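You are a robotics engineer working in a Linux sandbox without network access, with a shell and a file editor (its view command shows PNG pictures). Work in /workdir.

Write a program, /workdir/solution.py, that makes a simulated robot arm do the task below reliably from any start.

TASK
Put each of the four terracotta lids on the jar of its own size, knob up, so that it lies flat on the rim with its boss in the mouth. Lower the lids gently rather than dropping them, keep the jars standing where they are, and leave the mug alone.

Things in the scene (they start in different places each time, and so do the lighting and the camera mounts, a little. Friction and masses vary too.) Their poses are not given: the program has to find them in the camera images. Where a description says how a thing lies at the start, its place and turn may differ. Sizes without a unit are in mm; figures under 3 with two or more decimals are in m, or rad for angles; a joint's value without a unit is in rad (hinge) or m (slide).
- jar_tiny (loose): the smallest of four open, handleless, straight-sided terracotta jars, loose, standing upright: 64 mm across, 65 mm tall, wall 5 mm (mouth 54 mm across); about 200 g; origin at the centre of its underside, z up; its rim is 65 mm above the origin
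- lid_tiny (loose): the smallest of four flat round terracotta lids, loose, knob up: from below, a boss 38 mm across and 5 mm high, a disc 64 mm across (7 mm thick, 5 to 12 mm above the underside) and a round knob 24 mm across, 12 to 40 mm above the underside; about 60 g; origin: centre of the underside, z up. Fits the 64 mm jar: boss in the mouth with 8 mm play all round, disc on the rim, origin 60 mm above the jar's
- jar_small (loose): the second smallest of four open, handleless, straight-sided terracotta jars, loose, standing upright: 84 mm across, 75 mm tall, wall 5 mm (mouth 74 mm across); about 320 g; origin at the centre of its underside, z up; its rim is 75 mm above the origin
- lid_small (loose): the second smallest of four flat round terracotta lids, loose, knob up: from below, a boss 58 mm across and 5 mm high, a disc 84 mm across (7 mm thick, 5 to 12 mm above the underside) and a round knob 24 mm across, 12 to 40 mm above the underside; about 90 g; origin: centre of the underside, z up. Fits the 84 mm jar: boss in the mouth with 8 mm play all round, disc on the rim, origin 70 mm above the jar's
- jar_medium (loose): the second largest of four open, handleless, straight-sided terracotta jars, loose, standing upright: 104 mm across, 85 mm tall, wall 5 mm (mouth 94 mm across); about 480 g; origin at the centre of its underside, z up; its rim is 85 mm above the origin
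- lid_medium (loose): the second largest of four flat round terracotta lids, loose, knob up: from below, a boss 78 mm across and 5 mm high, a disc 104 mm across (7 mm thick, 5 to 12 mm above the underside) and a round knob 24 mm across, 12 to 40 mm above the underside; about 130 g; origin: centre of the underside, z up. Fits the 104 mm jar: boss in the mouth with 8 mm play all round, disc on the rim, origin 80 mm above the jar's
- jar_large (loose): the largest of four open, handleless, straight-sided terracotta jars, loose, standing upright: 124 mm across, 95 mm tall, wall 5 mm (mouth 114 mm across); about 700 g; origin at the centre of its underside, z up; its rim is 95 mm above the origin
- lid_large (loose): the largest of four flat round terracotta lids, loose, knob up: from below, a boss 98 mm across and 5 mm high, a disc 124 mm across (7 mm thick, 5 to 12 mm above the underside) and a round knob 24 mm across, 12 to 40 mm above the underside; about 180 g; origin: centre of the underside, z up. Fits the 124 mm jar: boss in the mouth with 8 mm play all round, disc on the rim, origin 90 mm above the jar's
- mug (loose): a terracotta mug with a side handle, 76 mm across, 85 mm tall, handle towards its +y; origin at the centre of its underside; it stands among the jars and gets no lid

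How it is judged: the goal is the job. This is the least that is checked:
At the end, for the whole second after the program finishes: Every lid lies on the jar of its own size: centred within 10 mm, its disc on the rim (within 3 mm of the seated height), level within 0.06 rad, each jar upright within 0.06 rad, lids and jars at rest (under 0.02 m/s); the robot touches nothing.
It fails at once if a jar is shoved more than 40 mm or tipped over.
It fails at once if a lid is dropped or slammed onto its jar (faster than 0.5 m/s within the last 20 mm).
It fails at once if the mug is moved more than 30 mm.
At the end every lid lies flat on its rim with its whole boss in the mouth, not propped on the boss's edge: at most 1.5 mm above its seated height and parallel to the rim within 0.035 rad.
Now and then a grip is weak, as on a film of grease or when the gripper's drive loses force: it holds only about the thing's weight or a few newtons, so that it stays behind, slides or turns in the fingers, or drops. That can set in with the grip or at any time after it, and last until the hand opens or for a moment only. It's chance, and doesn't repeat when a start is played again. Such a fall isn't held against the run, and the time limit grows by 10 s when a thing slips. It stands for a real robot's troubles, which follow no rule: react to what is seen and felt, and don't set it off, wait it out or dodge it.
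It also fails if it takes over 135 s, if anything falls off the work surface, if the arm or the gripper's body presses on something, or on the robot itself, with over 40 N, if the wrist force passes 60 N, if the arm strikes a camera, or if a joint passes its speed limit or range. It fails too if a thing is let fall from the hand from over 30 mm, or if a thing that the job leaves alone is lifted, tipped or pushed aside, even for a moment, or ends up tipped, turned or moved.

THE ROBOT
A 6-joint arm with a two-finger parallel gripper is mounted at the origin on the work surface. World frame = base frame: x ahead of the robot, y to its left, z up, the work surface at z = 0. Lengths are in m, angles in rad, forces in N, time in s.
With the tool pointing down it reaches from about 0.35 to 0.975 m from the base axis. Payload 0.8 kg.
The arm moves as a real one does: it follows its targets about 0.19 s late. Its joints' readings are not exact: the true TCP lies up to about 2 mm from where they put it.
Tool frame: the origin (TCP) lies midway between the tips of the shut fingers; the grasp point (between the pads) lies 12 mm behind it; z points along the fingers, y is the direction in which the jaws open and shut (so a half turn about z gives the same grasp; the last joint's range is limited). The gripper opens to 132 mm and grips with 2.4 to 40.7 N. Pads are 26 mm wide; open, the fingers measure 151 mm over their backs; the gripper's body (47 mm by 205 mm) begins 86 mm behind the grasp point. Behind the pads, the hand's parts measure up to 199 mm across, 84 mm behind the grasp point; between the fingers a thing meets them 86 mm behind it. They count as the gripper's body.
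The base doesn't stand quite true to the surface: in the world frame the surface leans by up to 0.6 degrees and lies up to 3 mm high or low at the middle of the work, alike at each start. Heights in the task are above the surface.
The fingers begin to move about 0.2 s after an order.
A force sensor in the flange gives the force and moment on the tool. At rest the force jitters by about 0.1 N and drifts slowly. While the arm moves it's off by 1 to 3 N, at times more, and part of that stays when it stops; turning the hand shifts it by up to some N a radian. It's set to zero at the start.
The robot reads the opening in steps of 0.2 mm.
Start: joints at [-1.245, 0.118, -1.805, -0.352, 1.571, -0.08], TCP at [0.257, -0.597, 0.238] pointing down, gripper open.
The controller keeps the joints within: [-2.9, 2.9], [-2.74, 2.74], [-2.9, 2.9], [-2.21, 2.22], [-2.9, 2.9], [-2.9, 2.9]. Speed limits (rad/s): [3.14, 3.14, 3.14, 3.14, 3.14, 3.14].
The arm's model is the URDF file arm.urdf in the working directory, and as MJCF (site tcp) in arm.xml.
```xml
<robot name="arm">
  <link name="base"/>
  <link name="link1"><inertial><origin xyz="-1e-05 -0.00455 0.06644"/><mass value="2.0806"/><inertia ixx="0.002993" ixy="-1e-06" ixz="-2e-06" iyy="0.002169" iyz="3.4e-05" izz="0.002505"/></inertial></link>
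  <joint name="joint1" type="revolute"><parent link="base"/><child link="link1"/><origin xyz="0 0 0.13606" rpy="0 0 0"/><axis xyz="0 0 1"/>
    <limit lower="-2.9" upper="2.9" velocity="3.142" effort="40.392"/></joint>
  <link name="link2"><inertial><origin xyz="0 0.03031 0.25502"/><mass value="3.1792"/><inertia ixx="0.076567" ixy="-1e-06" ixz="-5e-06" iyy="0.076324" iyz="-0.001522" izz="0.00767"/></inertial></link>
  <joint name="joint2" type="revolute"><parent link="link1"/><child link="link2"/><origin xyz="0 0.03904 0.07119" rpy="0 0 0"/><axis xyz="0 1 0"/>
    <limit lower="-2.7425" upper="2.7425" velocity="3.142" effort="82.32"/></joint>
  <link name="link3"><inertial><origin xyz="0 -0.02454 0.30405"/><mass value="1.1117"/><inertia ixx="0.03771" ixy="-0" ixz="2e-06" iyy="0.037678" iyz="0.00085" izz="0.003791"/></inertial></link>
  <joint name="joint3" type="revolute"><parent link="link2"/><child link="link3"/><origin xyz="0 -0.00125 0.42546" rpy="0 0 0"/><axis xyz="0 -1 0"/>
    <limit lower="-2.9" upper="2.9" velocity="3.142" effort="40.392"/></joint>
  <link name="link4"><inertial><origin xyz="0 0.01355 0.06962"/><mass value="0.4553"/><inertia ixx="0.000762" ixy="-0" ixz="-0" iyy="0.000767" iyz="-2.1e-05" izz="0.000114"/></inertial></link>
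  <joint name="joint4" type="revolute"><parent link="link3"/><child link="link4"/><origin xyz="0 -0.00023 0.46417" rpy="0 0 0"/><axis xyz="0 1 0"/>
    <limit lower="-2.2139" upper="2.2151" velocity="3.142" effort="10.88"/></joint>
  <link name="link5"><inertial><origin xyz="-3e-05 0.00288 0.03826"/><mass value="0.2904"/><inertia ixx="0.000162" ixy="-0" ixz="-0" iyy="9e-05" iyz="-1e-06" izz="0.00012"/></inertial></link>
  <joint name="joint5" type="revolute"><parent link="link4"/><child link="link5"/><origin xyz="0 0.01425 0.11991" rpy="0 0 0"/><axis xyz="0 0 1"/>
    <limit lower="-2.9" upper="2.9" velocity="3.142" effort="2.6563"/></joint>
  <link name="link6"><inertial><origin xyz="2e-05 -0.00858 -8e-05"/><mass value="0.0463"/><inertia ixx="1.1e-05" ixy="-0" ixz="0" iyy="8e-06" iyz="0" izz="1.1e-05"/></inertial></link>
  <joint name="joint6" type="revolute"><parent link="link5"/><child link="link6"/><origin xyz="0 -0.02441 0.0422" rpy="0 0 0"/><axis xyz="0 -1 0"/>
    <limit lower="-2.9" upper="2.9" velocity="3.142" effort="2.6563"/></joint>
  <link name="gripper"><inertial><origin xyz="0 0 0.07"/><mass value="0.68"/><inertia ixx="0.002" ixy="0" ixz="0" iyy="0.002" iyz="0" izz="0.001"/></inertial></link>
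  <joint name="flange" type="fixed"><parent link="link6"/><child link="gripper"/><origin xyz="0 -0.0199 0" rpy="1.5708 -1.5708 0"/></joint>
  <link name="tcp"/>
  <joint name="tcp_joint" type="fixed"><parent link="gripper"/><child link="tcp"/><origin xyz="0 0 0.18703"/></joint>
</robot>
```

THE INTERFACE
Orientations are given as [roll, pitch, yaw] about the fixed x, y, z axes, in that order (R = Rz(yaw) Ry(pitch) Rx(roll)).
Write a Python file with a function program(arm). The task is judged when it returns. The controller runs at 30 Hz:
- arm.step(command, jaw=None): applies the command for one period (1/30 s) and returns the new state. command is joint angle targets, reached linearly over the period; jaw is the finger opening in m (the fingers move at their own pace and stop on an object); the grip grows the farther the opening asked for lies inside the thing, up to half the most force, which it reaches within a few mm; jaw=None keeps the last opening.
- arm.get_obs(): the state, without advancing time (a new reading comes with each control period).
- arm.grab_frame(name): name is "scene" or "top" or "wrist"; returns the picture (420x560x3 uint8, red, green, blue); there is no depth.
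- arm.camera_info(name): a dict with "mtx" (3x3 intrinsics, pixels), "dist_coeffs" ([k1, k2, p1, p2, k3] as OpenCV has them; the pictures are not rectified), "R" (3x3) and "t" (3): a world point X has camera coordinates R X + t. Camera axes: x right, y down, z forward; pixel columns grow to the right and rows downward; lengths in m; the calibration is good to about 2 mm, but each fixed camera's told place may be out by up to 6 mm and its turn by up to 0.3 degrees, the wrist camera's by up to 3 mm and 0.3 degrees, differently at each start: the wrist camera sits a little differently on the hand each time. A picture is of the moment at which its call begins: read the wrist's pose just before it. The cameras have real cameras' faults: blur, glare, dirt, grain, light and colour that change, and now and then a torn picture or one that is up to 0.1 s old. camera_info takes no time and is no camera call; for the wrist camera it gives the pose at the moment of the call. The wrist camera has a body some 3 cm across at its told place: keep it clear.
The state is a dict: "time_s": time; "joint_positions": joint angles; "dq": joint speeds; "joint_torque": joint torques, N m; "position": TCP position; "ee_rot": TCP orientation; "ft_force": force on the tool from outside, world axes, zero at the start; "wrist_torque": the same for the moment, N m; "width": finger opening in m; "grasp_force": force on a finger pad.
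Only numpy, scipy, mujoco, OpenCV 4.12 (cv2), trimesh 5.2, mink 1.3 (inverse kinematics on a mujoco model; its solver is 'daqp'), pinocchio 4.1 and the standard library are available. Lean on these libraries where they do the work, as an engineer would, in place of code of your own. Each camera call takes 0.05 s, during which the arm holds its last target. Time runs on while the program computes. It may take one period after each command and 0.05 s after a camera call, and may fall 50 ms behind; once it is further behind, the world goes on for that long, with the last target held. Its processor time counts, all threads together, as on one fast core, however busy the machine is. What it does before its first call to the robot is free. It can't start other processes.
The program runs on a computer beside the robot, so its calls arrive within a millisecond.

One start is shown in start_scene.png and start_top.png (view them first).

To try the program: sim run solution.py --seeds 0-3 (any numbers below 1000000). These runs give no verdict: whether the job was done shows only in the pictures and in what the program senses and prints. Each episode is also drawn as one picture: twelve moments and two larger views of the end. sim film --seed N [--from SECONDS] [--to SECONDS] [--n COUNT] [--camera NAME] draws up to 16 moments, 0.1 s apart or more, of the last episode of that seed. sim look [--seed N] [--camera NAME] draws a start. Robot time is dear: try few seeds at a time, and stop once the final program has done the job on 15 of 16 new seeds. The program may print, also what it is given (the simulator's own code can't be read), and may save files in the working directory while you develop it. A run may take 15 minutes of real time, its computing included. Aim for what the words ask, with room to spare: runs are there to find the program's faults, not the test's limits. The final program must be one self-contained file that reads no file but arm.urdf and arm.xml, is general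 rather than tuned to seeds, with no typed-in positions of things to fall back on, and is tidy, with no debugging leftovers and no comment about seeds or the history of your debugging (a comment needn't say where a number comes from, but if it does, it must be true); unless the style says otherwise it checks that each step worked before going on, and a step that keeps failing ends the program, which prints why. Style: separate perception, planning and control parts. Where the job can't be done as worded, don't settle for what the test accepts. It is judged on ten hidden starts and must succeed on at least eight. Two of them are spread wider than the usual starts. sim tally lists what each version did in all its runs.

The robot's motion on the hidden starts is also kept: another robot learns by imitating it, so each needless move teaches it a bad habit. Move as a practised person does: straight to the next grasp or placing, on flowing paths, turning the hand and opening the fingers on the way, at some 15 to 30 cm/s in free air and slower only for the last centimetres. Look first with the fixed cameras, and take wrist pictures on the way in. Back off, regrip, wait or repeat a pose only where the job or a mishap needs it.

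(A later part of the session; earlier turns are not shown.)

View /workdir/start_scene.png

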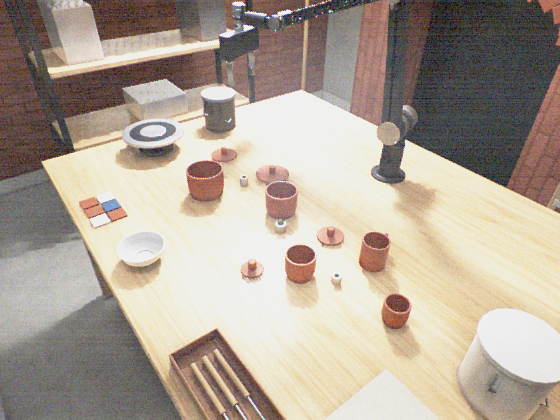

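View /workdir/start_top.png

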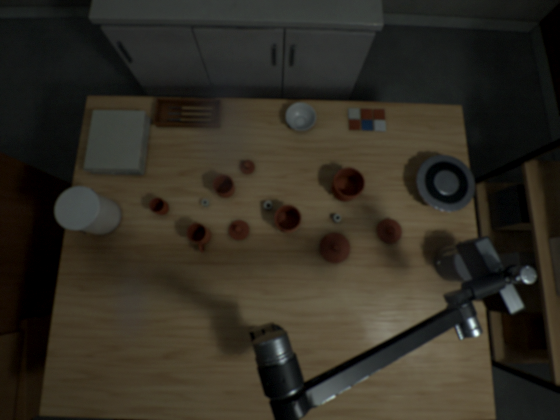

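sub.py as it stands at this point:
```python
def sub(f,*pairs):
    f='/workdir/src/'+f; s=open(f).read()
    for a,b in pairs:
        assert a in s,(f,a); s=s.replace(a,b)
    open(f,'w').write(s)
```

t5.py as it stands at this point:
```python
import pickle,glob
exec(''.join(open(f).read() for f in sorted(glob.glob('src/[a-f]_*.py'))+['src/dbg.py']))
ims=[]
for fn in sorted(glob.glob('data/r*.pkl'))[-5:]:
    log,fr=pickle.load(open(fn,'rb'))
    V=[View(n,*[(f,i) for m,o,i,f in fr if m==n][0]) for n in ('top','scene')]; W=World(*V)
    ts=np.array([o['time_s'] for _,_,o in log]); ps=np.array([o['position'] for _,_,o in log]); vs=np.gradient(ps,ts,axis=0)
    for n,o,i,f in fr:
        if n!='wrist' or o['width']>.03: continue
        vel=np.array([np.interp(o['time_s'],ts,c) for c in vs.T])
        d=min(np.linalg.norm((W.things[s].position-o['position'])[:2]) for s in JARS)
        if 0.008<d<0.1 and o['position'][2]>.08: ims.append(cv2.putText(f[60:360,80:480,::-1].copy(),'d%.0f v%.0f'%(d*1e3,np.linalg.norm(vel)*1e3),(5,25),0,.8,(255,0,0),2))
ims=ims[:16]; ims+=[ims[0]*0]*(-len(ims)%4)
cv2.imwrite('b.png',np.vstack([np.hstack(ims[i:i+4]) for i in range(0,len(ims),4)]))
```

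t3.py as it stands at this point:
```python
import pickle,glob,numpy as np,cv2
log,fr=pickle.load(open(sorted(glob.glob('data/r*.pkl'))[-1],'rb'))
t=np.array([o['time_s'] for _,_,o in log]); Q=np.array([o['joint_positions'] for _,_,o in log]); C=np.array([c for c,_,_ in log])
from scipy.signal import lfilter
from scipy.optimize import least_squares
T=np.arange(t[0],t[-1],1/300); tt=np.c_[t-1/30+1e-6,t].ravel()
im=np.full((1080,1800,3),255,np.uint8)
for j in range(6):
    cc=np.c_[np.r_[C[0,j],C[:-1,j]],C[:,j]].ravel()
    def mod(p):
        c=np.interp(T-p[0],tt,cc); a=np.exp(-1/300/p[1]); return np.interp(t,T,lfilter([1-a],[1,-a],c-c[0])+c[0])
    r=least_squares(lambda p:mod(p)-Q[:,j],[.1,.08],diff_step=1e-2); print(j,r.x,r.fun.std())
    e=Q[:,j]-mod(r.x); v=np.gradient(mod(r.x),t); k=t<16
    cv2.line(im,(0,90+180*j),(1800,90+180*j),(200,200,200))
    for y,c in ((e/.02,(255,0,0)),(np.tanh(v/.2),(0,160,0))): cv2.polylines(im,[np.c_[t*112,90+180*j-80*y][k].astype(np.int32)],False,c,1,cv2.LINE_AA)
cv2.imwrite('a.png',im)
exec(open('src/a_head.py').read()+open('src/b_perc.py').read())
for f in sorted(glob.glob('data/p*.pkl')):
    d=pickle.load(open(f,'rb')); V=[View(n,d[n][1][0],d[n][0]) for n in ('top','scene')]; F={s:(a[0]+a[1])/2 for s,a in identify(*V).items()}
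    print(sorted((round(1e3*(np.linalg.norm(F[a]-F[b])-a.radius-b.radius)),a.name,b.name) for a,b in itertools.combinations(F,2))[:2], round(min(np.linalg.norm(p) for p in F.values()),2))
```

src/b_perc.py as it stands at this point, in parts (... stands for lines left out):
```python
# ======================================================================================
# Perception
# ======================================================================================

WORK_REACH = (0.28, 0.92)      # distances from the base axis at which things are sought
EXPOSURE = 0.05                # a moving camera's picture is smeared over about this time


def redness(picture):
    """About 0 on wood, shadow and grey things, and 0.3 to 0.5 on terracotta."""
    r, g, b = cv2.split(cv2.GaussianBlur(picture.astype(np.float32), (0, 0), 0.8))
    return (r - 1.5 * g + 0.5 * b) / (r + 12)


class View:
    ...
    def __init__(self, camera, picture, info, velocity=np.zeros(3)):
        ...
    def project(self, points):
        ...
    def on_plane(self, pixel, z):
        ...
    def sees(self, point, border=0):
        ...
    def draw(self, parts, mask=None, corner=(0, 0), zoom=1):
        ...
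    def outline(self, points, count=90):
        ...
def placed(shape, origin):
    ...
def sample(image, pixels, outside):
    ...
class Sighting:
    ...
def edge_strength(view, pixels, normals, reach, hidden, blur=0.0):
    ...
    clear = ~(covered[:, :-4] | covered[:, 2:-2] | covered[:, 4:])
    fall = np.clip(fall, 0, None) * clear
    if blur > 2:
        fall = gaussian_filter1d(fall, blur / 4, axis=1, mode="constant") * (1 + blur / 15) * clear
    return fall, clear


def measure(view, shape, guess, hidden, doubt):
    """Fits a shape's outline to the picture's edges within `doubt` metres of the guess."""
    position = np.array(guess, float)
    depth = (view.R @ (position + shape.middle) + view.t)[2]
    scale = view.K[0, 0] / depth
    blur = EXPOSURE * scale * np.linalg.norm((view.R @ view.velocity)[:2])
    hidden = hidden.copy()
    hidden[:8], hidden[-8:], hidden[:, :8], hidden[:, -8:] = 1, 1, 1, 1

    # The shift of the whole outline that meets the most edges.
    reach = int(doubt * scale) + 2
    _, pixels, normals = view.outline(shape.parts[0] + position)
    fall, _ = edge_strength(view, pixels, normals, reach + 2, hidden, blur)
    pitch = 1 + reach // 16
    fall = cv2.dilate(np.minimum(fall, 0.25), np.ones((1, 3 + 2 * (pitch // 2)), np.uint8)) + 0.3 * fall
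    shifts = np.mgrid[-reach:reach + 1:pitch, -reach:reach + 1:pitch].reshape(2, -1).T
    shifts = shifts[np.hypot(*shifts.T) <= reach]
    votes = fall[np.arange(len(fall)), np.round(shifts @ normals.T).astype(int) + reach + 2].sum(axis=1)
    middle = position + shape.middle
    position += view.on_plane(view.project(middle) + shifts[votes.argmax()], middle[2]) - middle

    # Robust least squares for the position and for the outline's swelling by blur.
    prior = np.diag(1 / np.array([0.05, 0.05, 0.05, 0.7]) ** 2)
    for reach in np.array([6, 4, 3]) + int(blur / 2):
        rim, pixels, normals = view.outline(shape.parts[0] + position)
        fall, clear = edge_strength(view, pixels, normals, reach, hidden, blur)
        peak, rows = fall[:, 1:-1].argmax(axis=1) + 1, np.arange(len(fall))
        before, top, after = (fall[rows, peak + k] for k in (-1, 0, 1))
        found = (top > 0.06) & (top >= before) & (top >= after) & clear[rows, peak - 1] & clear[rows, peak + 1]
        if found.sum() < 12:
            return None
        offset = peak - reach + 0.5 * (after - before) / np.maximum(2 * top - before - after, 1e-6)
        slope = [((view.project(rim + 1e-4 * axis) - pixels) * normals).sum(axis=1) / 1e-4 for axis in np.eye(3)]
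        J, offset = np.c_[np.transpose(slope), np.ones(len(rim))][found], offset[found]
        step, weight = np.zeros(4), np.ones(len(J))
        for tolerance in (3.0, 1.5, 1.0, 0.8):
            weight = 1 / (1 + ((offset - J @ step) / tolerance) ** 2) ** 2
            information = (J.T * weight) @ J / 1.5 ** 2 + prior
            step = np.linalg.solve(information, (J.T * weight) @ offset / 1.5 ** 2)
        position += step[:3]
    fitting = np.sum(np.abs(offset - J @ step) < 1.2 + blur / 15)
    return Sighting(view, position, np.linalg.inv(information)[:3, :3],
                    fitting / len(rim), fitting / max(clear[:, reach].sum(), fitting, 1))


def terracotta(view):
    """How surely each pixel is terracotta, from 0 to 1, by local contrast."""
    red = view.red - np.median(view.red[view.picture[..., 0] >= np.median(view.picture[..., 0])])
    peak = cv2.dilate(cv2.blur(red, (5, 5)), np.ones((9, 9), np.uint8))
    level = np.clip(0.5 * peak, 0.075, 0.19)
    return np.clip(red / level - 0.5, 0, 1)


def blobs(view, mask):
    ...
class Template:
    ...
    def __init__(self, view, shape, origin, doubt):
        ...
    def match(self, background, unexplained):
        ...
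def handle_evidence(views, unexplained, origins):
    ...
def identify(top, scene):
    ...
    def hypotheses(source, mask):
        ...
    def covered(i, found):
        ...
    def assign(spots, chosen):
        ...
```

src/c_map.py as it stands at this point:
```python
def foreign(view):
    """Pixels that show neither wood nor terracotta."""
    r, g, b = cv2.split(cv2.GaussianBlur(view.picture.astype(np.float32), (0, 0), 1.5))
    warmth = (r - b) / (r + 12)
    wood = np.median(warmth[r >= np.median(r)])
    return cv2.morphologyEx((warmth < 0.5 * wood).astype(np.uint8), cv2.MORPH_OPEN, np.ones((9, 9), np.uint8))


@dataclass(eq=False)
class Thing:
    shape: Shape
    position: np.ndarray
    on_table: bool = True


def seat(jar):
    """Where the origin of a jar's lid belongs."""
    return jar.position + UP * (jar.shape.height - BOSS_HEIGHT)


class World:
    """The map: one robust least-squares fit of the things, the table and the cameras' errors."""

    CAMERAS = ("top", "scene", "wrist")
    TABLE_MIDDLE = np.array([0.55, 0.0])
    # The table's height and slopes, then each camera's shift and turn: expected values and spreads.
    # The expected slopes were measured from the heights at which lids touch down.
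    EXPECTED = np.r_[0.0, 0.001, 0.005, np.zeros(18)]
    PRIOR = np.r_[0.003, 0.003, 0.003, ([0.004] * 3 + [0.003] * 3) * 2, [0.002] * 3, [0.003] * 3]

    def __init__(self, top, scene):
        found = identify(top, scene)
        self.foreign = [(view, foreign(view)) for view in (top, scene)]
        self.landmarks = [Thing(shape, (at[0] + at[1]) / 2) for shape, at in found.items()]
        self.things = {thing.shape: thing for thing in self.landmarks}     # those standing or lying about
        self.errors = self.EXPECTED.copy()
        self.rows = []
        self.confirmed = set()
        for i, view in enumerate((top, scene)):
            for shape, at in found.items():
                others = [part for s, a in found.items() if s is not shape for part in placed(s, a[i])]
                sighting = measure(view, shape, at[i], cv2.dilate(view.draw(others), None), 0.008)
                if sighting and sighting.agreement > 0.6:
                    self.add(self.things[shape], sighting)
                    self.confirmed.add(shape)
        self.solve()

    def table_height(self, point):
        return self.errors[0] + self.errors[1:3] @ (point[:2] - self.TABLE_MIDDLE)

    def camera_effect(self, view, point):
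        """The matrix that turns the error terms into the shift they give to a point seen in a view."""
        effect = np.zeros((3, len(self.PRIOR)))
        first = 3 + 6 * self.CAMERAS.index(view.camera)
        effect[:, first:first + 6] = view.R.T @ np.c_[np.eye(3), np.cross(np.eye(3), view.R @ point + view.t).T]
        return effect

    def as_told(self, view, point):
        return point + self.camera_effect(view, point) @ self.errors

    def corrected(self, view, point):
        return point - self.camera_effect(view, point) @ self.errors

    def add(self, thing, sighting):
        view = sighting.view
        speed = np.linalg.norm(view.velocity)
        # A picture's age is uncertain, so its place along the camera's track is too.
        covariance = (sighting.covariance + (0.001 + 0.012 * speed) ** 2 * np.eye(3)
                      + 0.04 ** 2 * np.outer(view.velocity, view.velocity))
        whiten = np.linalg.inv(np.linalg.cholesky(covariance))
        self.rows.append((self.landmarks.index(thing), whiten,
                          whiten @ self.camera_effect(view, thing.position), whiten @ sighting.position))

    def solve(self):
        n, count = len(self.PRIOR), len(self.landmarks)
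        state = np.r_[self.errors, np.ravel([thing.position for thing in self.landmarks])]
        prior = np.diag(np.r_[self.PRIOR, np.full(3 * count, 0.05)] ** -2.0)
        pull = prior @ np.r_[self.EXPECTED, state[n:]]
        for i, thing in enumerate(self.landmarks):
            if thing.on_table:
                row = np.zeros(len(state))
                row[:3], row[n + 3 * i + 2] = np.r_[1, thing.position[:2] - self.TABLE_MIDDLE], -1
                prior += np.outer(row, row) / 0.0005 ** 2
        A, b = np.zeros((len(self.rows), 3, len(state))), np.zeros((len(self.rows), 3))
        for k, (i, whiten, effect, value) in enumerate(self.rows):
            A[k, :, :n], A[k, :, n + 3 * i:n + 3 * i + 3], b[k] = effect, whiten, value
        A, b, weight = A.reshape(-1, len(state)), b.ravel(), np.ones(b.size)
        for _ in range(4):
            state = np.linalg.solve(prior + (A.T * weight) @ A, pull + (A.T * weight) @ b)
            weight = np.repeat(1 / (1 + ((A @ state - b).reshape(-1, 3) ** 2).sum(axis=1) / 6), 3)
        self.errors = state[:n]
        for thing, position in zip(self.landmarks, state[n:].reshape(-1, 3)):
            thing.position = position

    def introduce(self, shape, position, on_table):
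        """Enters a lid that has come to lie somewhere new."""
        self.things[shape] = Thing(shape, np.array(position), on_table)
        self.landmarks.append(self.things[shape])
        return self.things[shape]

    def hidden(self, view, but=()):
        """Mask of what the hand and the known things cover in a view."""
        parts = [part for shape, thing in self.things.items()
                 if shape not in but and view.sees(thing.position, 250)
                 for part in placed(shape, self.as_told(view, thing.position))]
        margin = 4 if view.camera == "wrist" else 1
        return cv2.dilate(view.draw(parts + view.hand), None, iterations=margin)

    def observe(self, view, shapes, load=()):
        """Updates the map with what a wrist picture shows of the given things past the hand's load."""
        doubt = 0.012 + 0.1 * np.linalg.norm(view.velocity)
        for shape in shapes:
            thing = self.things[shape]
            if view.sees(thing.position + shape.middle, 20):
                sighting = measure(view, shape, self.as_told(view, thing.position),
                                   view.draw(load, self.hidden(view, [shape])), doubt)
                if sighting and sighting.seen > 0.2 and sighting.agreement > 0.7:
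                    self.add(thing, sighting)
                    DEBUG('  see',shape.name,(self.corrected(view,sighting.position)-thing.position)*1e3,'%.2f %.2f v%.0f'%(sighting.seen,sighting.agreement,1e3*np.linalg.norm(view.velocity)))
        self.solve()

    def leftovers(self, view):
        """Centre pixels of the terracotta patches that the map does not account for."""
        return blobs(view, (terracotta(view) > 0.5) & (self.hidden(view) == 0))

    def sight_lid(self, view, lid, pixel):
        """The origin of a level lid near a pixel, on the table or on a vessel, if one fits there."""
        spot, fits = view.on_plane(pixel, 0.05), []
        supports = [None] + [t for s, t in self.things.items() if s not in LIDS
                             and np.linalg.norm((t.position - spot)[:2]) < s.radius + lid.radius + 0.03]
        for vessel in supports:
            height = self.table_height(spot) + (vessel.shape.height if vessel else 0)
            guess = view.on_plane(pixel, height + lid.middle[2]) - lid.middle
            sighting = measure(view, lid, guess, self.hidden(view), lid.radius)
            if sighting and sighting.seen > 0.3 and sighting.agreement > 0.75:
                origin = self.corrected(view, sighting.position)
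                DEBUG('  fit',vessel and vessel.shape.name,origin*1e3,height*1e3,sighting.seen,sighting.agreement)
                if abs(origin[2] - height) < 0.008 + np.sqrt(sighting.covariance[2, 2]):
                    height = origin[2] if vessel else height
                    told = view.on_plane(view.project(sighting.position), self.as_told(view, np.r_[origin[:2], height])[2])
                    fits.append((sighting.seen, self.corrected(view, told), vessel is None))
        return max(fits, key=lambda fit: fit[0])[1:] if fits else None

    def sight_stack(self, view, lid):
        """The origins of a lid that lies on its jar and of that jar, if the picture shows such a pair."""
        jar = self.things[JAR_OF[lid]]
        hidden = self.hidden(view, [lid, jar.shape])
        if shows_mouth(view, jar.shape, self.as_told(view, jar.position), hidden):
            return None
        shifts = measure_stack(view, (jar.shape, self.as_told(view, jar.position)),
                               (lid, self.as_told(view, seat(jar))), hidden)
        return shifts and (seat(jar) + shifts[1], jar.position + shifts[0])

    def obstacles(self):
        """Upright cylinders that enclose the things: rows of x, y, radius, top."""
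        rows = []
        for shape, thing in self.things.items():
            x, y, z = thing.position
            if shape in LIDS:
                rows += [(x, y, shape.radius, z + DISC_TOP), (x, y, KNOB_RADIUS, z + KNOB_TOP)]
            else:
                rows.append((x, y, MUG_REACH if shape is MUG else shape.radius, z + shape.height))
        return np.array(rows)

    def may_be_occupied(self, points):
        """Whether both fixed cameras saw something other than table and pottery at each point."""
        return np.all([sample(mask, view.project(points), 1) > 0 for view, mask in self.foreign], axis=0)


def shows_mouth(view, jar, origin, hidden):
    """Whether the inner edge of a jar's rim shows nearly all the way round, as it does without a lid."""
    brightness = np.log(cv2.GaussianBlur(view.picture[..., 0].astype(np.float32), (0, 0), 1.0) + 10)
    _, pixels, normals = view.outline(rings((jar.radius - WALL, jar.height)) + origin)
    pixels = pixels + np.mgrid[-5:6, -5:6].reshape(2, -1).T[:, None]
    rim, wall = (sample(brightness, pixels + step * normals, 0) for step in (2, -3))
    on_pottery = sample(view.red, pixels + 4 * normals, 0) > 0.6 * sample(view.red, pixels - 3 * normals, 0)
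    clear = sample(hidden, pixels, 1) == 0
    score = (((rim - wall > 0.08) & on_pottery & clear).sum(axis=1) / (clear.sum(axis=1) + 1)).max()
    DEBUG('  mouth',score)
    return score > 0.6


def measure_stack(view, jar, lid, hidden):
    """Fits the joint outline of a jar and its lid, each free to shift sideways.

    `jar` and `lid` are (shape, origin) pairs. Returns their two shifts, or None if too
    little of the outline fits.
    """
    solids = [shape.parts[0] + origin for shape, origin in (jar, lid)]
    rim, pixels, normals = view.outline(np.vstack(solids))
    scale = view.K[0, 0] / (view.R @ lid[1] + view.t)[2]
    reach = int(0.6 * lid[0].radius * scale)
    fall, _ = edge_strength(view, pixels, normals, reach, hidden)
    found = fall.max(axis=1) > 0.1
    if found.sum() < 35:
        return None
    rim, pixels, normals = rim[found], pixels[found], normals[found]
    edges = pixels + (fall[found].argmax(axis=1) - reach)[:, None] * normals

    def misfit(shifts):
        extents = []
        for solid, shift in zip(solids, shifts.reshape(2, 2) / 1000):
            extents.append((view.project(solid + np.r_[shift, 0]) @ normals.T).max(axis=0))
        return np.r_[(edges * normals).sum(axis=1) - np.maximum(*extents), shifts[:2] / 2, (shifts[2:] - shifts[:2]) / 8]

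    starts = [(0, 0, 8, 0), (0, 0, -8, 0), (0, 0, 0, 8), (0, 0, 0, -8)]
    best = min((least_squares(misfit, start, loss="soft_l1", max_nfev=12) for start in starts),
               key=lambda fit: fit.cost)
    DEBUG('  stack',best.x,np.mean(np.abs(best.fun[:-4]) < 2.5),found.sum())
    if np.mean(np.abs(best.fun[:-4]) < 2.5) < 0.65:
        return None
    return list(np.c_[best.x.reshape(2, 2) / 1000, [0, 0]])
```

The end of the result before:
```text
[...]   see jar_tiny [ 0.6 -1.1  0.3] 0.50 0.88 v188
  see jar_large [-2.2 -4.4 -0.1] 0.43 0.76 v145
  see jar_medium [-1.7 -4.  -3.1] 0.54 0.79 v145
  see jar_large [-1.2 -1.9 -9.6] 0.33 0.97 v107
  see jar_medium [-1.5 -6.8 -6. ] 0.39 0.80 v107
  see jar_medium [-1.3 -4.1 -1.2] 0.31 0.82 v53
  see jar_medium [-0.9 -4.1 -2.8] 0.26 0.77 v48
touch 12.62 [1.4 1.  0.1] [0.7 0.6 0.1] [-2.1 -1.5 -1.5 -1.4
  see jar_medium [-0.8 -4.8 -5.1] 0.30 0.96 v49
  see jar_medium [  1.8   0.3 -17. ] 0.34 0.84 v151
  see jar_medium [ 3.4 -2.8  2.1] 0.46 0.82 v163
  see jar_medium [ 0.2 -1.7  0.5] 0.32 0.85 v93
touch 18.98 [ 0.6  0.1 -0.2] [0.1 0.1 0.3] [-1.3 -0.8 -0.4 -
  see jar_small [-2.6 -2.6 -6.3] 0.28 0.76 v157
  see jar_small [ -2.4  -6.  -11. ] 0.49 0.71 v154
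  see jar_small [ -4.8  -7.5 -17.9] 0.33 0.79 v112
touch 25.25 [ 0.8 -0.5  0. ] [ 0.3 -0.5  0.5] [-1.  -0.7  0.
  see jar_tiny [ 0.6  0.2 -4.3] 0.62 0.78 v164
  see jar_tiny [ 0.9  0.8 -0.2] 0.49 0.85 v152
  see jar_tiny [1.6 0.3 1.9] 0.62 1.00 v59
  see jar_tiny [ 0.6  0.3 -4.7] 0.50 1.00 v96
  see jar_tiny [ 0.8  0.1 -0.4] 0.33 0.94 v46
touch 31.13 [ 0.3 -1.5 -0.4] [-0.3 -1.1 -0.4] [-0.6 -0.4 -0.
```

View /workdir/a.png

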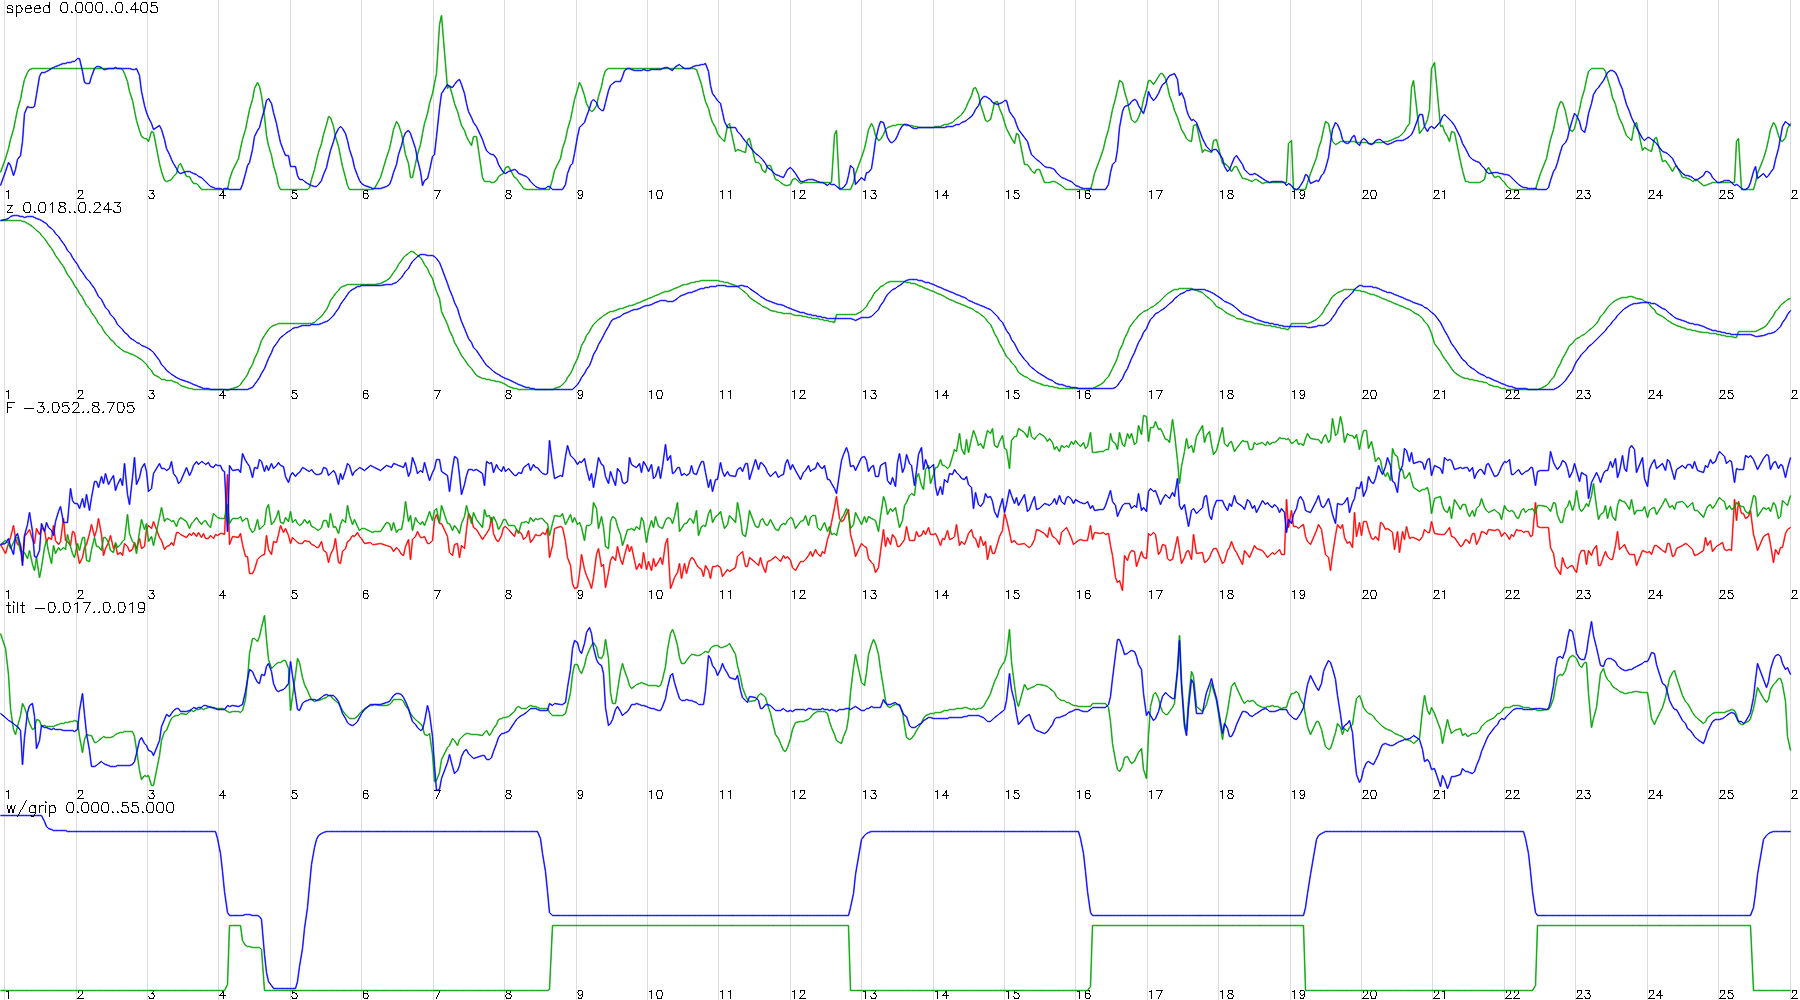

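```bash
cd /workdir; cat > t8.py <<'E'
import pickle,glob,sys
exec(''.join(open(f).read() for f in sorted(glob.glob('src/[a-f]_*.py'))+['src/dbg.py']))
ims=[]; rows=[]
for fn in sorted(glob.glob('data/r*_*.pkl'))[-int(sys.argv[1]):]:
    log,fr=pickle.load(open(fn,'rb'))
    V=[View(n,np.median([f for m,o,i,f in fr if m==n][:3],0).astype(np.uint8),[i for m,o,i,f in fr if m==n][0]) for n in ('top','scene')]; W=World(*V)
    W0={s:t.position.copy() for s,t in W.things.items()}
    ts=np.array([o['time_s'] for _,_,o in log]); ps=np.array([o['position'] for _,_,o in log]); ws=np.array([o['width'] for _,_,o in log]); gs=np.array([o['grasp_force'] for _,_,o in log])
    class Rb: pass
    job=Job.__new__(Job); job.world=W; job.robot=rb=Rb(); job.seated=set(); job.held=None; atT={}
    def mk(o,i,f):
        k=np.searchsorted(ts,o['time_s']+1e-4)-1; k0=max(k-2,0); vel=(ps[k]-ps[k0])/max(ts[k]-ts[k0],1/30)
        v=View('wrist',f,i,vel); R=Rotation.from_euler('xyz',o['ee_rot']).as_matrix(); v.hand=[p@R.T+o['position'] for p in hand_parts(o['width'])]
        rb.state=o; rb.position=o['position']; rb.rotation=R; return v
    ev=[(o['time_s'],'f',(o,i,f)) for n,o,i,f in fr if n=='wrist']+[(ts[k]-1e-3,'g',k) for k in np.nonzero((gs[1:]>17)&(gs[:-1]<17)&(ws[:-1]>=ws[1:]))[0]+1]+[(ts[k]-1e-3,'r',k) for k in np.nonzero((gs[1:]<1)&(gs[:-1]>=1))[0]+1]
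    fin=[]; seen=[]
    _add=W.add
    def add(t,s): seen.append((t.shape,s,job.held)); _add(t,s)
    W.add=add
    for t,kind,x in sorted(ev,key=lambda e:e[0]):
        if kind=='g' and not job.held:
            s=min([l for l in LIDS if l in W.things],key=lambda l:np.linalg.norm(W.things[l].position-ps[x])); R=Rotation.from_euler('xyz',log[x][2]['ee_rot']).as_matrix()
            job.held=s; job.offsets=[R.T@(W.things[s].position-ps[x])*[1,0,1]]; old=W.things.pop(s)
        elif kind=='r' and job.held:
            s=job.held; job.held=None; J=W.things[JAR_OF[s]]
            if np.linalg.norm((J.position-ps[x])[:2])<.02: job.seated.add(s); W.introduce(s,seat(J),False); atT[s]=J.position.copy()
            else: W.things[s]=old
        elif kind=='f':
            v=mk(*x)
            if len(job.seated)<4: job.look(v)
            else:
                s=min(LIDS,key=lambda l:np.linalg.norm(W.things[l].position-rb.position)); J=W.things[JAR_OF[s]]
                r=measure_stack(v,(J.shape,W.as_told(v,J.position)),(s,W.as_told(v,seat(J))),W.hidden(v,[s,J.shape]))
                if r: rows.append(np.r_[(J.position+r[0]-atT[s])[:2],(J.position+r[0]-W0[J.shape])[:2]]*1e3); print(fn[-8:],s.name,rows[-1])
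    for s,g,held in seen:
        if held and s is JAR_OF[held]:
            v=g.view; im=v.picture[...,::-1].copy(); P=W.as_told(v,W.things[s].position)
            for q,c in ((P,(255,0,0)),(g.position,(0,255,0))):
                for p in v.outline(s.parts[0]+q)[1]: cv2.circle(im,tuple(np.round(p).astype(int)),1,c,-1)
            d=g.position-P; d=(d-d[2]*g.covariance[2]/g.covariance[2,2])*1e3
            ims.append(cv2.putText(im[40:320,100:460].copy(),'%s z%.0f %s v%s'%(fn[-8:-4],(g.position-P)[2]*1e3,d[:2].round(),(v.velocity*1e3).round()),(2,15),0,.42,(255,0,0),1))
print(np.sqrt(np.mean(np.square(rows),0)),np.abs(rows).max(0))
ims=ims[:25]; ims+=[ims[0]*0]*(-len(ims)%5)
cv2.imwrite('b.png',np.vstack([np.hstack(ims[i:i+5]) for i in range(0,len(ims),5)]))
E
OMP_NUM_THREADS=1 python3 t8.py 4
```

View /workdir/b.png

```text
2801.pkl lid_tiny [ 1.4 -0.7  0.9  5.8]
2801.pkl lid_small [-1.9 -0.3  0.4  5.4]
2801.pkl lid_medium [-1.2 -2.5  1.6 -0.1]
2801.pkl lid_large [-0.   0.   0.9  4.1]
6e41.pkl lid_tiny [0.5 0.4 0.1 1.7]
6e41.pkl lid_small [ 0.2  0.6 -1.7  0.7]
6e41.pkl lid_medium [4.9 4.3 2.  4.1]
6e41.pkl lid_large [-0.7  0.1 -2.8 -2. ]
b983.pkl lid_tiny [ 0.5 -0.  -2.2 -2.6]
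b983.pkl lid_small [ 0.6  0.3 -1.1 -2.9]
b983.pkl lid_medium [-0.8 -1.1 -3.  -4. ]
b983.pkl lid_large [-0.7 -0.7 -2.7 -3.1]
d5f5.pkl lid_tiny [ 0.5 -0.4 -1.8  4.1]
d5f5.pkl lid_small [ 1.   0.2 -4.5  1. ]
d5f5.pkl lid_medium [ 0.5 -0.7 -4.4 -0.6]
d5f5.pkl lid_large [-0.5 -1.  -4.8 -0.3]
[1.5 1.4 2.6 3.2] [4.9 4.3 4.8 5.8]
```

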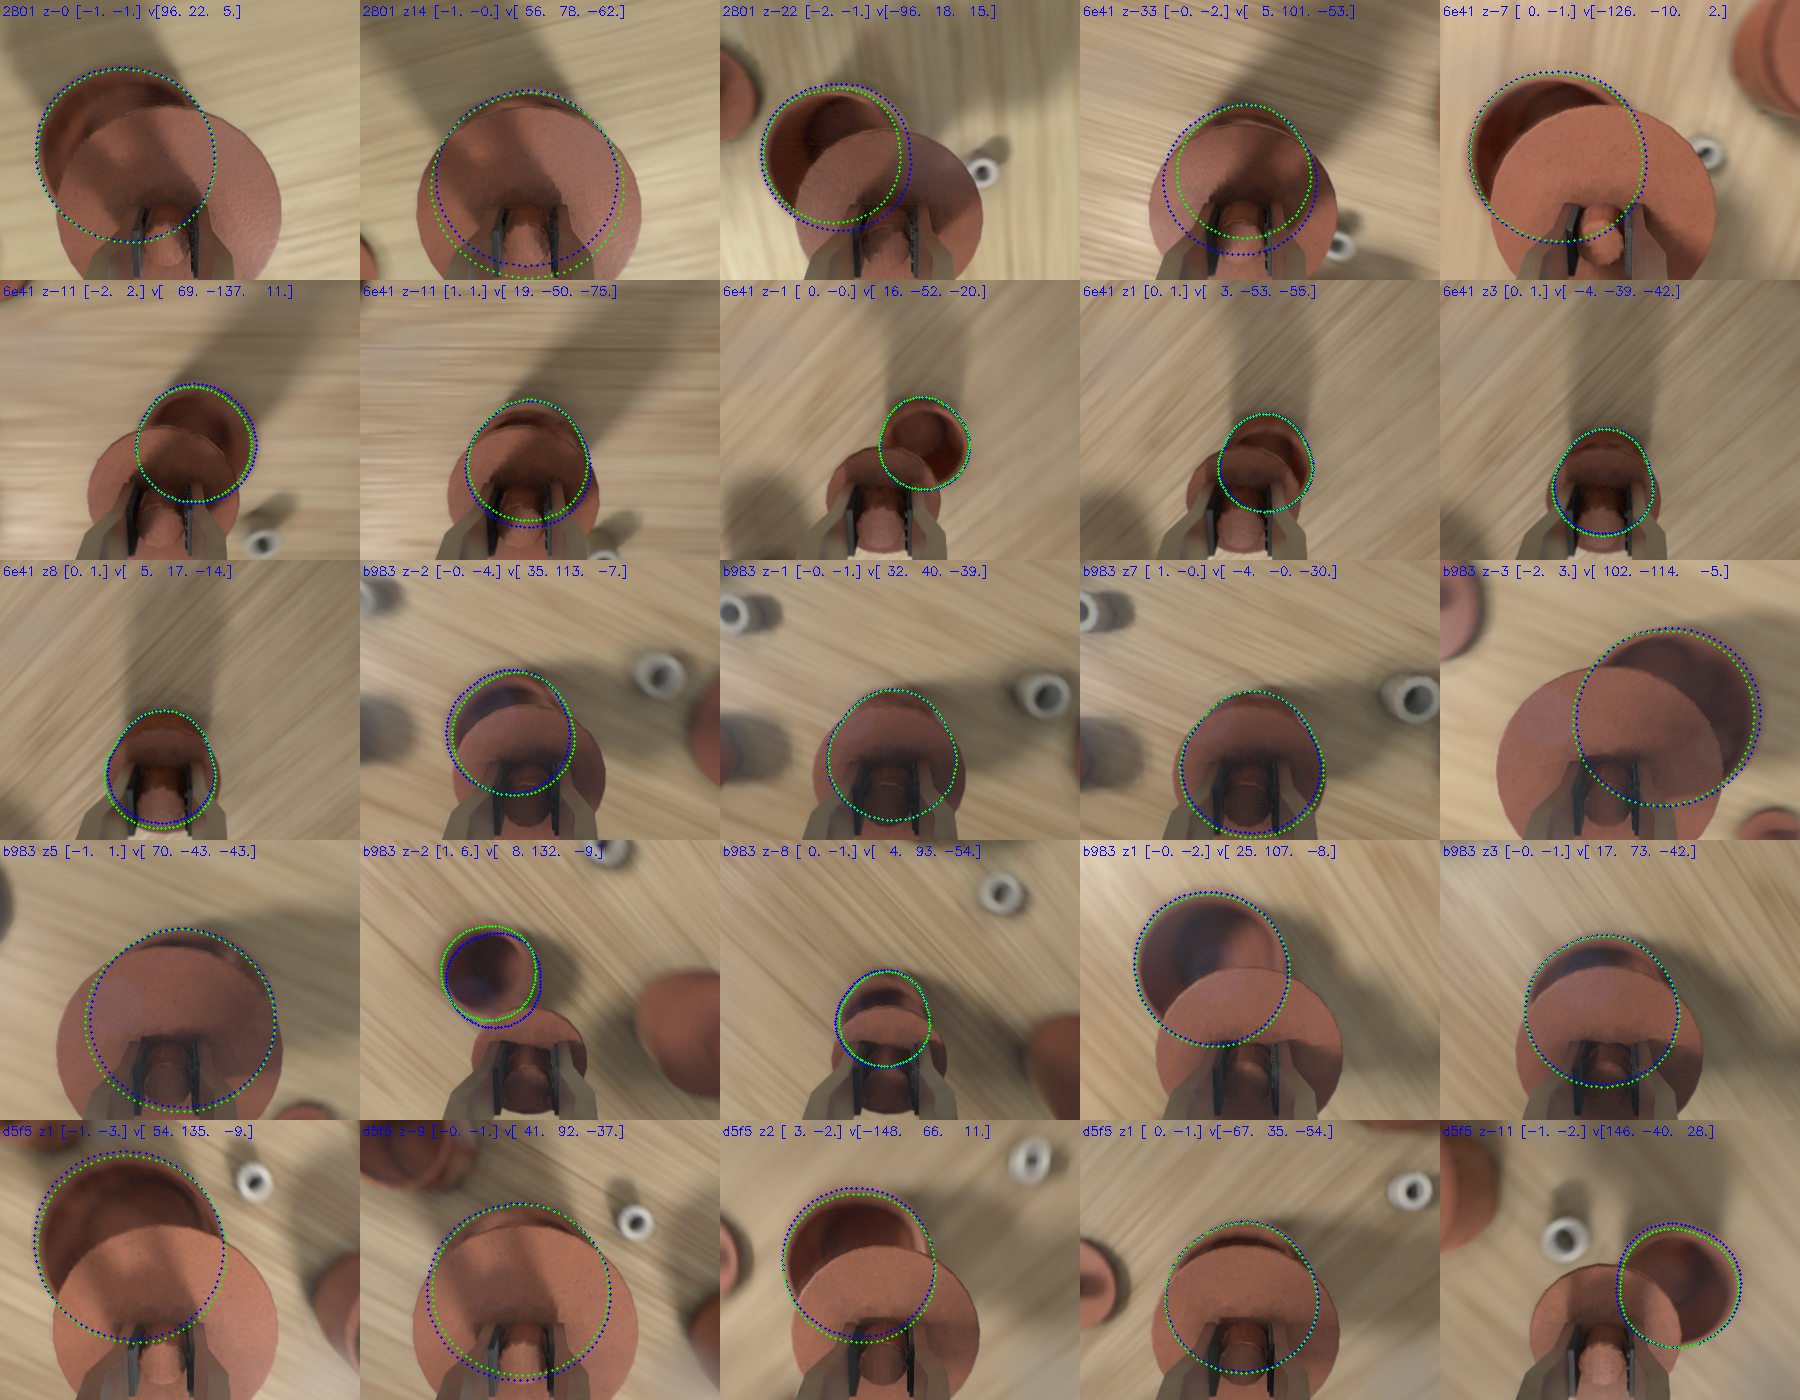

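```bash
cd /workdir; grep -B14 -m1 touch data/r1799222289_6e41.txt | cut -c1-100;  tail -8 data/r1799222289_6e41.txt; python3 - <<'E'
import pickle,glob,cv2,numpy as np
ims=[]
for f in sorted(glob.glob('data/r1799222289*.pkl')):
    log,fr=pickle.load(open(f,'rb')); ims.append(np.hstack([cv2.resize(x[3][110:320,175:385,::-1],None,fx=2,fy=2,interpolation=cv2.INTER_CUBIC) for x in fr[-4:]]))
cv2.imwrite('b.png',np.vstack(ims))
E
```

View /workdir/b.png

```text
  see lid_medium [-0.9  0.5  0.6] 0.66 0.97 v63
grip 3.35 0.023549999999999998 20.349498689174652
arch [114.9 149.3] lack 0.0 yaw 0.30
pic 3.38 [ 417.2 -341.3   15.2]
  held [-0.6 -1.2 17.9] [-0.7 -1.2 18.3] 0.60 1.00
pic 6.60 [537.5 319.3 143. ]
  held [-1.  -1.4 18.6] [-0.9 -1.4 18.3] 0.28 1.00
  see lid_large [-1.6 -0.9  1.7] 0.78 1.00 v118
pic 6.88 [543.9 352.9 136.6]
  held [-1.  -1.3 18.7] [-0.9 -1.3 18.3] 0.26 1.00
  see lid_large [-1.6 -1.5 -0.9] 0.58 1.00 v114
  see jar_medium [ -5.1  -3.2 -34.8] 0.24 0.76 v114
pic 7.17 [548.4 360.4 120. ]
  see lid_large [-0.9 -1.3 -0.6] 0.50 1.00 v47
touch 8.08 [ 1.7  0.5 -0.5] [ 1.   0.4 -0.4] [-1.4 -1.2 -1.2 -1.2 -1.1 -1.  -1.2 -1.5 -1.4 -1.1 -1. 
  mouth 0.13186813186813187
  stack [0.5 0.4 3.8 1.1] 1.0 90
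  mouth 0.1348314606741573
  stack [-0.3  0.3  2.6 -1. ] 1.0 82
  mouth 0.0
  stack [ 3.9  5.6  1.2 -0.8] 0.9848484848484849 66
  mouth 0.0
  stack [-1.3 -0.6  0.   1.9] 1.0 61
```

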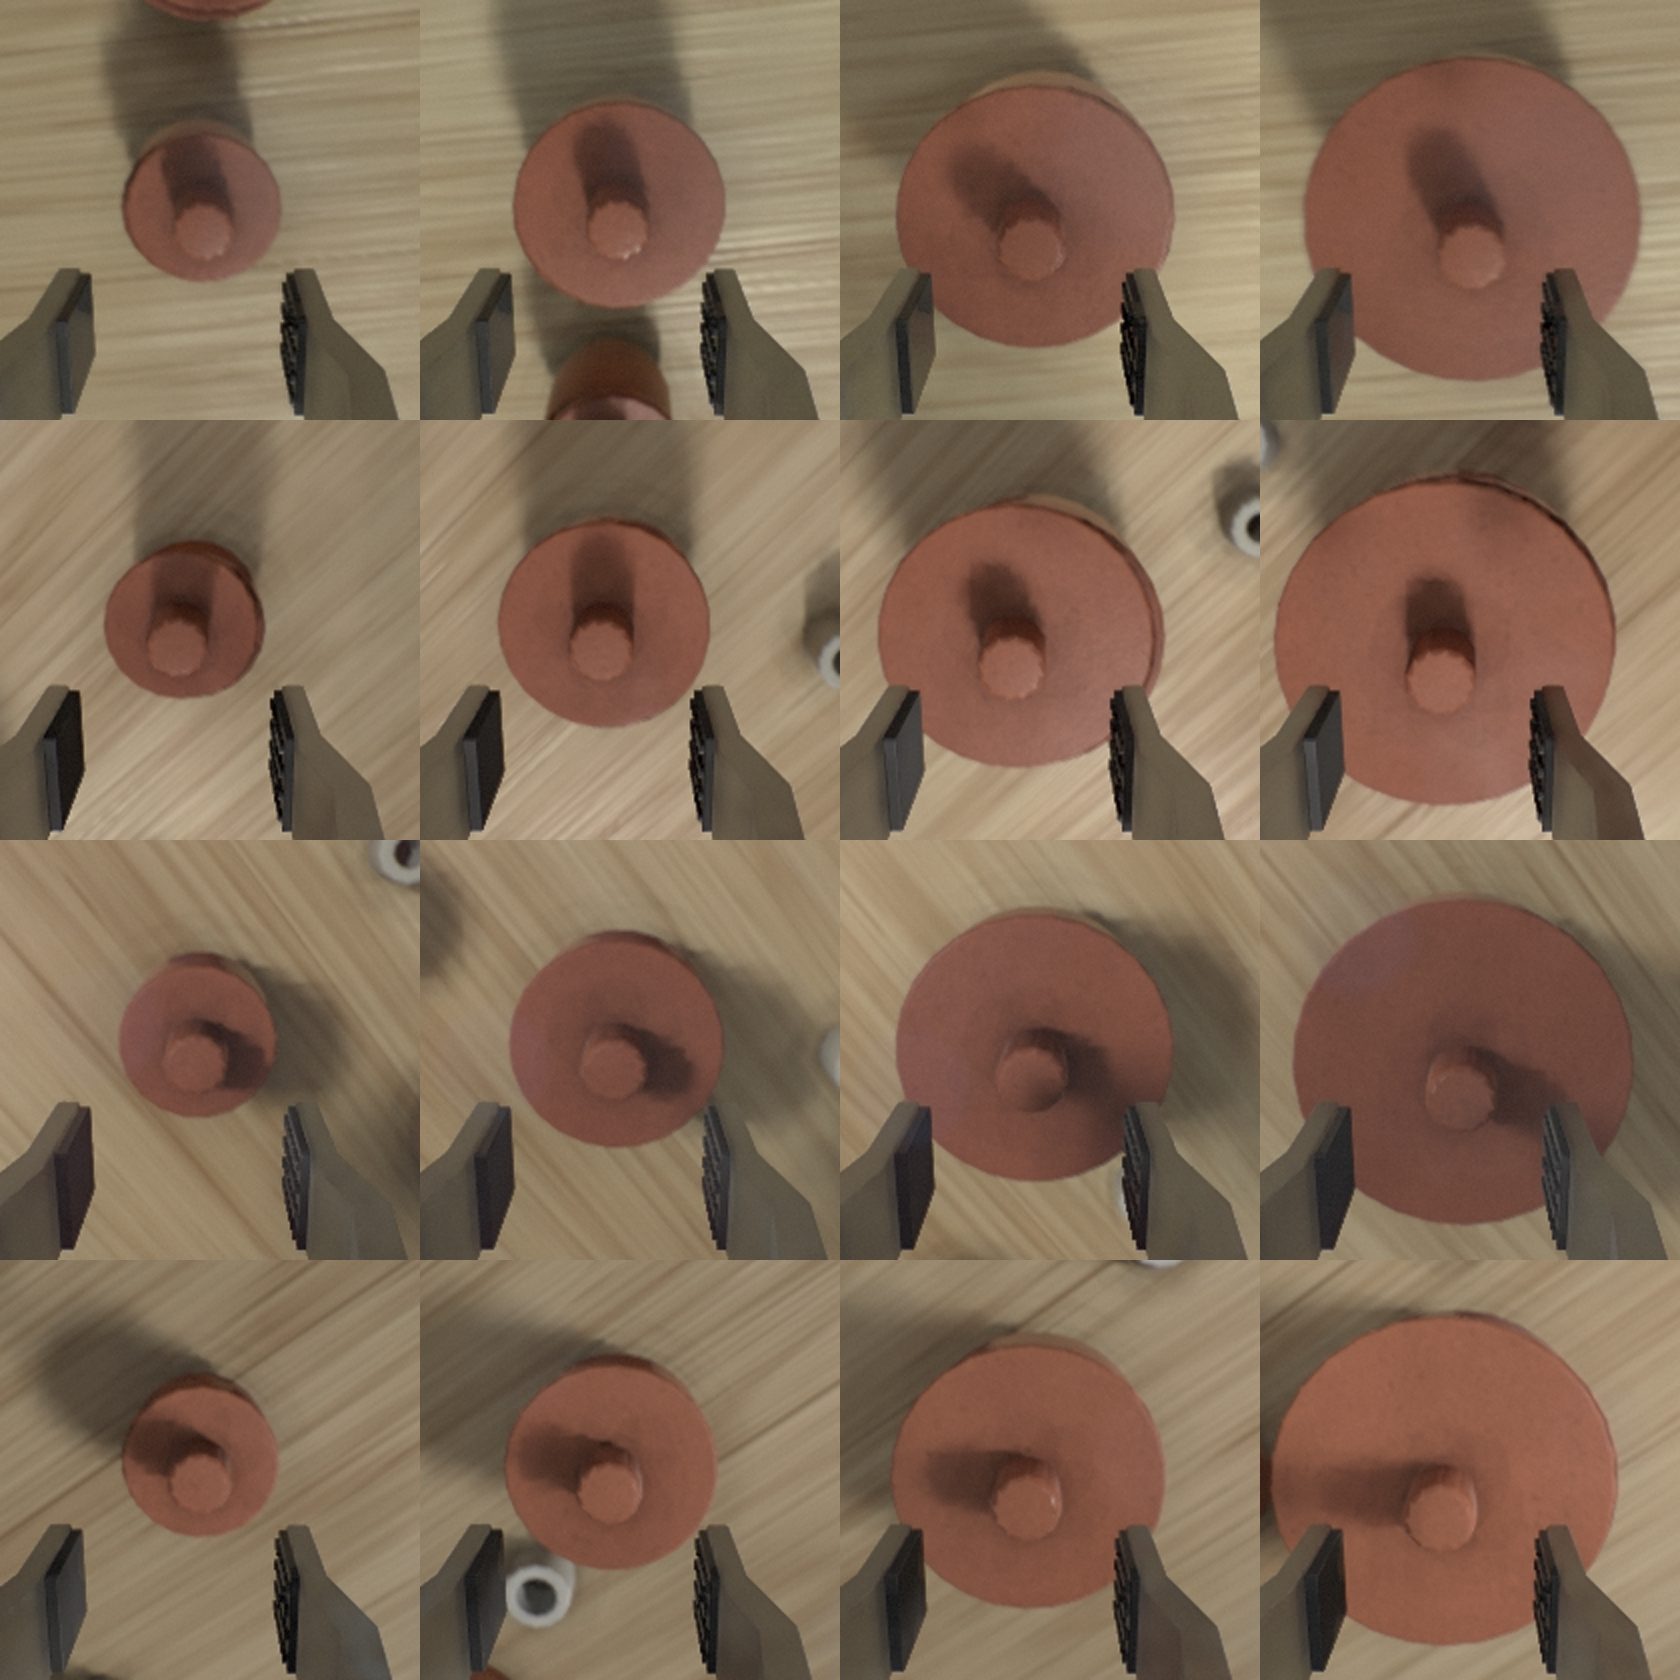

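```bash
cd /workdir; python3 - <<'E'
from sub import sub
s=open('src/b_perc.py').read()
i=s.index('    # Robust least squares for the position'); j=s.index('def terracotta')
s=s[:i]+'''    # Robust least squares for the position and for the outline's swelling by blur. Edges are chosen
    # with the height held near the guess, but the answer rests on those edges alone.
    prior = np.diag(np.array([0.05, 0.05, 0.05, 0.7 + 0.1 * blur]) ** -2)
    tether = np.diag([0, 0, height_doubt ** -2, 0])
    for reach in np.array([6, 4, 3]) + int(blur / 2):
        rim, pixels, normals = view.outline(shape.parts[0] + position)
        fall, clear = edge_strength(view, pixels, normals, reach, hidden, blur)
        peak, rows = fall[:, 1:-1].argmax(axis=1) + 1, np.arange(len(fall))
        before, top, after = (fall[rows, peak + k] for k in (-1, 0, 1))
        found = (top > 0.06) & (top >= before) & (top >= after) & clear[rows, peak - 1] & clear[rows, peak + 1]
        if found.sum() < 12:
            return None
        offset = peak - reach + 0.5 * (after - before) / np.maximum(2 * top - before - after, 1e-6)
        offset += SHRINK * np.abs(normals @ smear)       # a smeared edge shows inside its true place
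        slope = [((view.project(rim + 1e-4 * axis) - pixels) * normals).sum(axis=1) / 1e-4 for axis in np.eye(3)]
        J, offset = np.c_[np.transpose(slope), np.ones(len(rim))][found], offset[found]
        step = np.zeros(4)
        for tolerance in np.array([3.0, 1.5, 1.0, 0.8]) + blur / 15:
            weighted = J.T / (1 + ((offset - J @ step) / tolerance) ** 2) ** 2 / (1.5 + 0.1 * blur) ** 2
            information = weighted @ J + prior
            step = np.linalg.solve(information + tether, weighted @ offset + tether[2] * (guess[2] - position[2]))
        answer = position + np.linalg.solve(information, weighted @ offset)[:3]
        position += step[:3]
    fitting = np.sum(np.abs(offset - J @ step) < 1.2 + blur / 10)
    return Sighting(view, answer, np.linalg.inv(information)[:3, :3],
                    fitting / len(rim), fitting / max(clear[:, reach].sum(), fitting, 1))


'''+s[j:]
open('src/b_perc.py','w').write(s)
sub('b_perc.py',("hidden, doubt):\n    \"\"\"Fits a shape","hidden, doubt, height_doubt=0.05):\n    \"\"\"Fits a shape"),
("    blur = EXPOSURE * scale * np.linalg.norm((view.R @ view.velocity)[:2])\n","    smear = EXPOSURE * scale * (view.R @ view.velocity)[:2]\n    blur = np.linalg.norm(smear)\n"),
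("about this time\n","about this time\nSHRINK = 0.15\n"))
sub('c_map.py',("[shape])), doubt)\n                if sighting and sighting.seen > 0.2 and sighting.agreement > 0.7:","[shape])), doubt, 0.003)\n                if sighting and sighting.seen > 0.17 and sighting.agreement > 0.6:"),
("np.r_[0.0, 0.001, 0.005,","np.r_[0.0, 0.0015, 0.005,"),("np.r_[0.003, 0.003, 0.003, (","np.r_[0.003, 0.002, 0.002, ("))
E
cat >> t8.py <<'E'
Z=np.array(ZZ); print('n',len(Z),'resid along v / speed fit',np.polyfit(Z[:,0],Z[:,1],1)*1e3,'z',np.polyfit(Z[:,0],Z[:,2],1)*1e3,'own jar along',np.median(Z[Z[:,3]>0,1])*1e3,(Z[:,3]>0).sum(),'mad',np.median(abs(Z[:,1]))*1e3)
E
python3 - <<'E'
s=open('/workdir/t8.py').read()
s=s.replace("ims=[]; rows=[]","ims=[]; rows=[]; ZZ=[]; SHRINK=float(sys.argv[2])").replace("def add(t,s): seen.append((t.shape,s,job.held))","TH={}\n    def add(t,s): TH[id(s)]=t; seen.append((t.shape,s,job.held))")
s=s.replace("    for s,g,held in seen:\n","""    for s,g,held in seen:
        d=g.position-W.as_told(g.view,TH[id(g)].position); u=g.view.velocity[:2]; dd=d-d[2]*g.covariance[2]/g.covariance[2,2]
        ZZ.append((np.linalg.norm(u),np.clip(dd[:2]@u/np.linalg.norm(u+1e-9),-.005,.005),np.clip(d[2],-.015,.015),bool(held and s is JAR_OF[held])))
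""").replace("; print(fn[-8:],s.name,rows[-1])","")
open('/workdir/t8.py','w').write(s)
E
for k in 0 0.15 0.3; do OMP_NUM_THREADS=1 python3 t8.py 7 $k; done
```

```text
[1.2 1.4 2.8 2.7] [4.9 4.8 5.3 5.2]
n 278 resid along v / speed fit [-2.5  0.2] z [-9.2 -0.5] own jar along -0.4458629731319359 57 mad 0.41784493184994226
[1.2 1.5 2.8 2.9] [4.5 4.2 5.3 5.3]
n 274 resid along v / speed fit [-1.2  0.2] z [ 8.  -0.5] own jar along -0.37615996400418583 53 mad 0.4467828789525399
[1.2 1.3 2.8 2.8] [4.2 3.8 5.2 5.2]
n 280 resid along v / speed fit [1.4 0.2] z [18.2 -0.5] own jar along 0.16767149704021408 56 mad 0.4438105346144192
```

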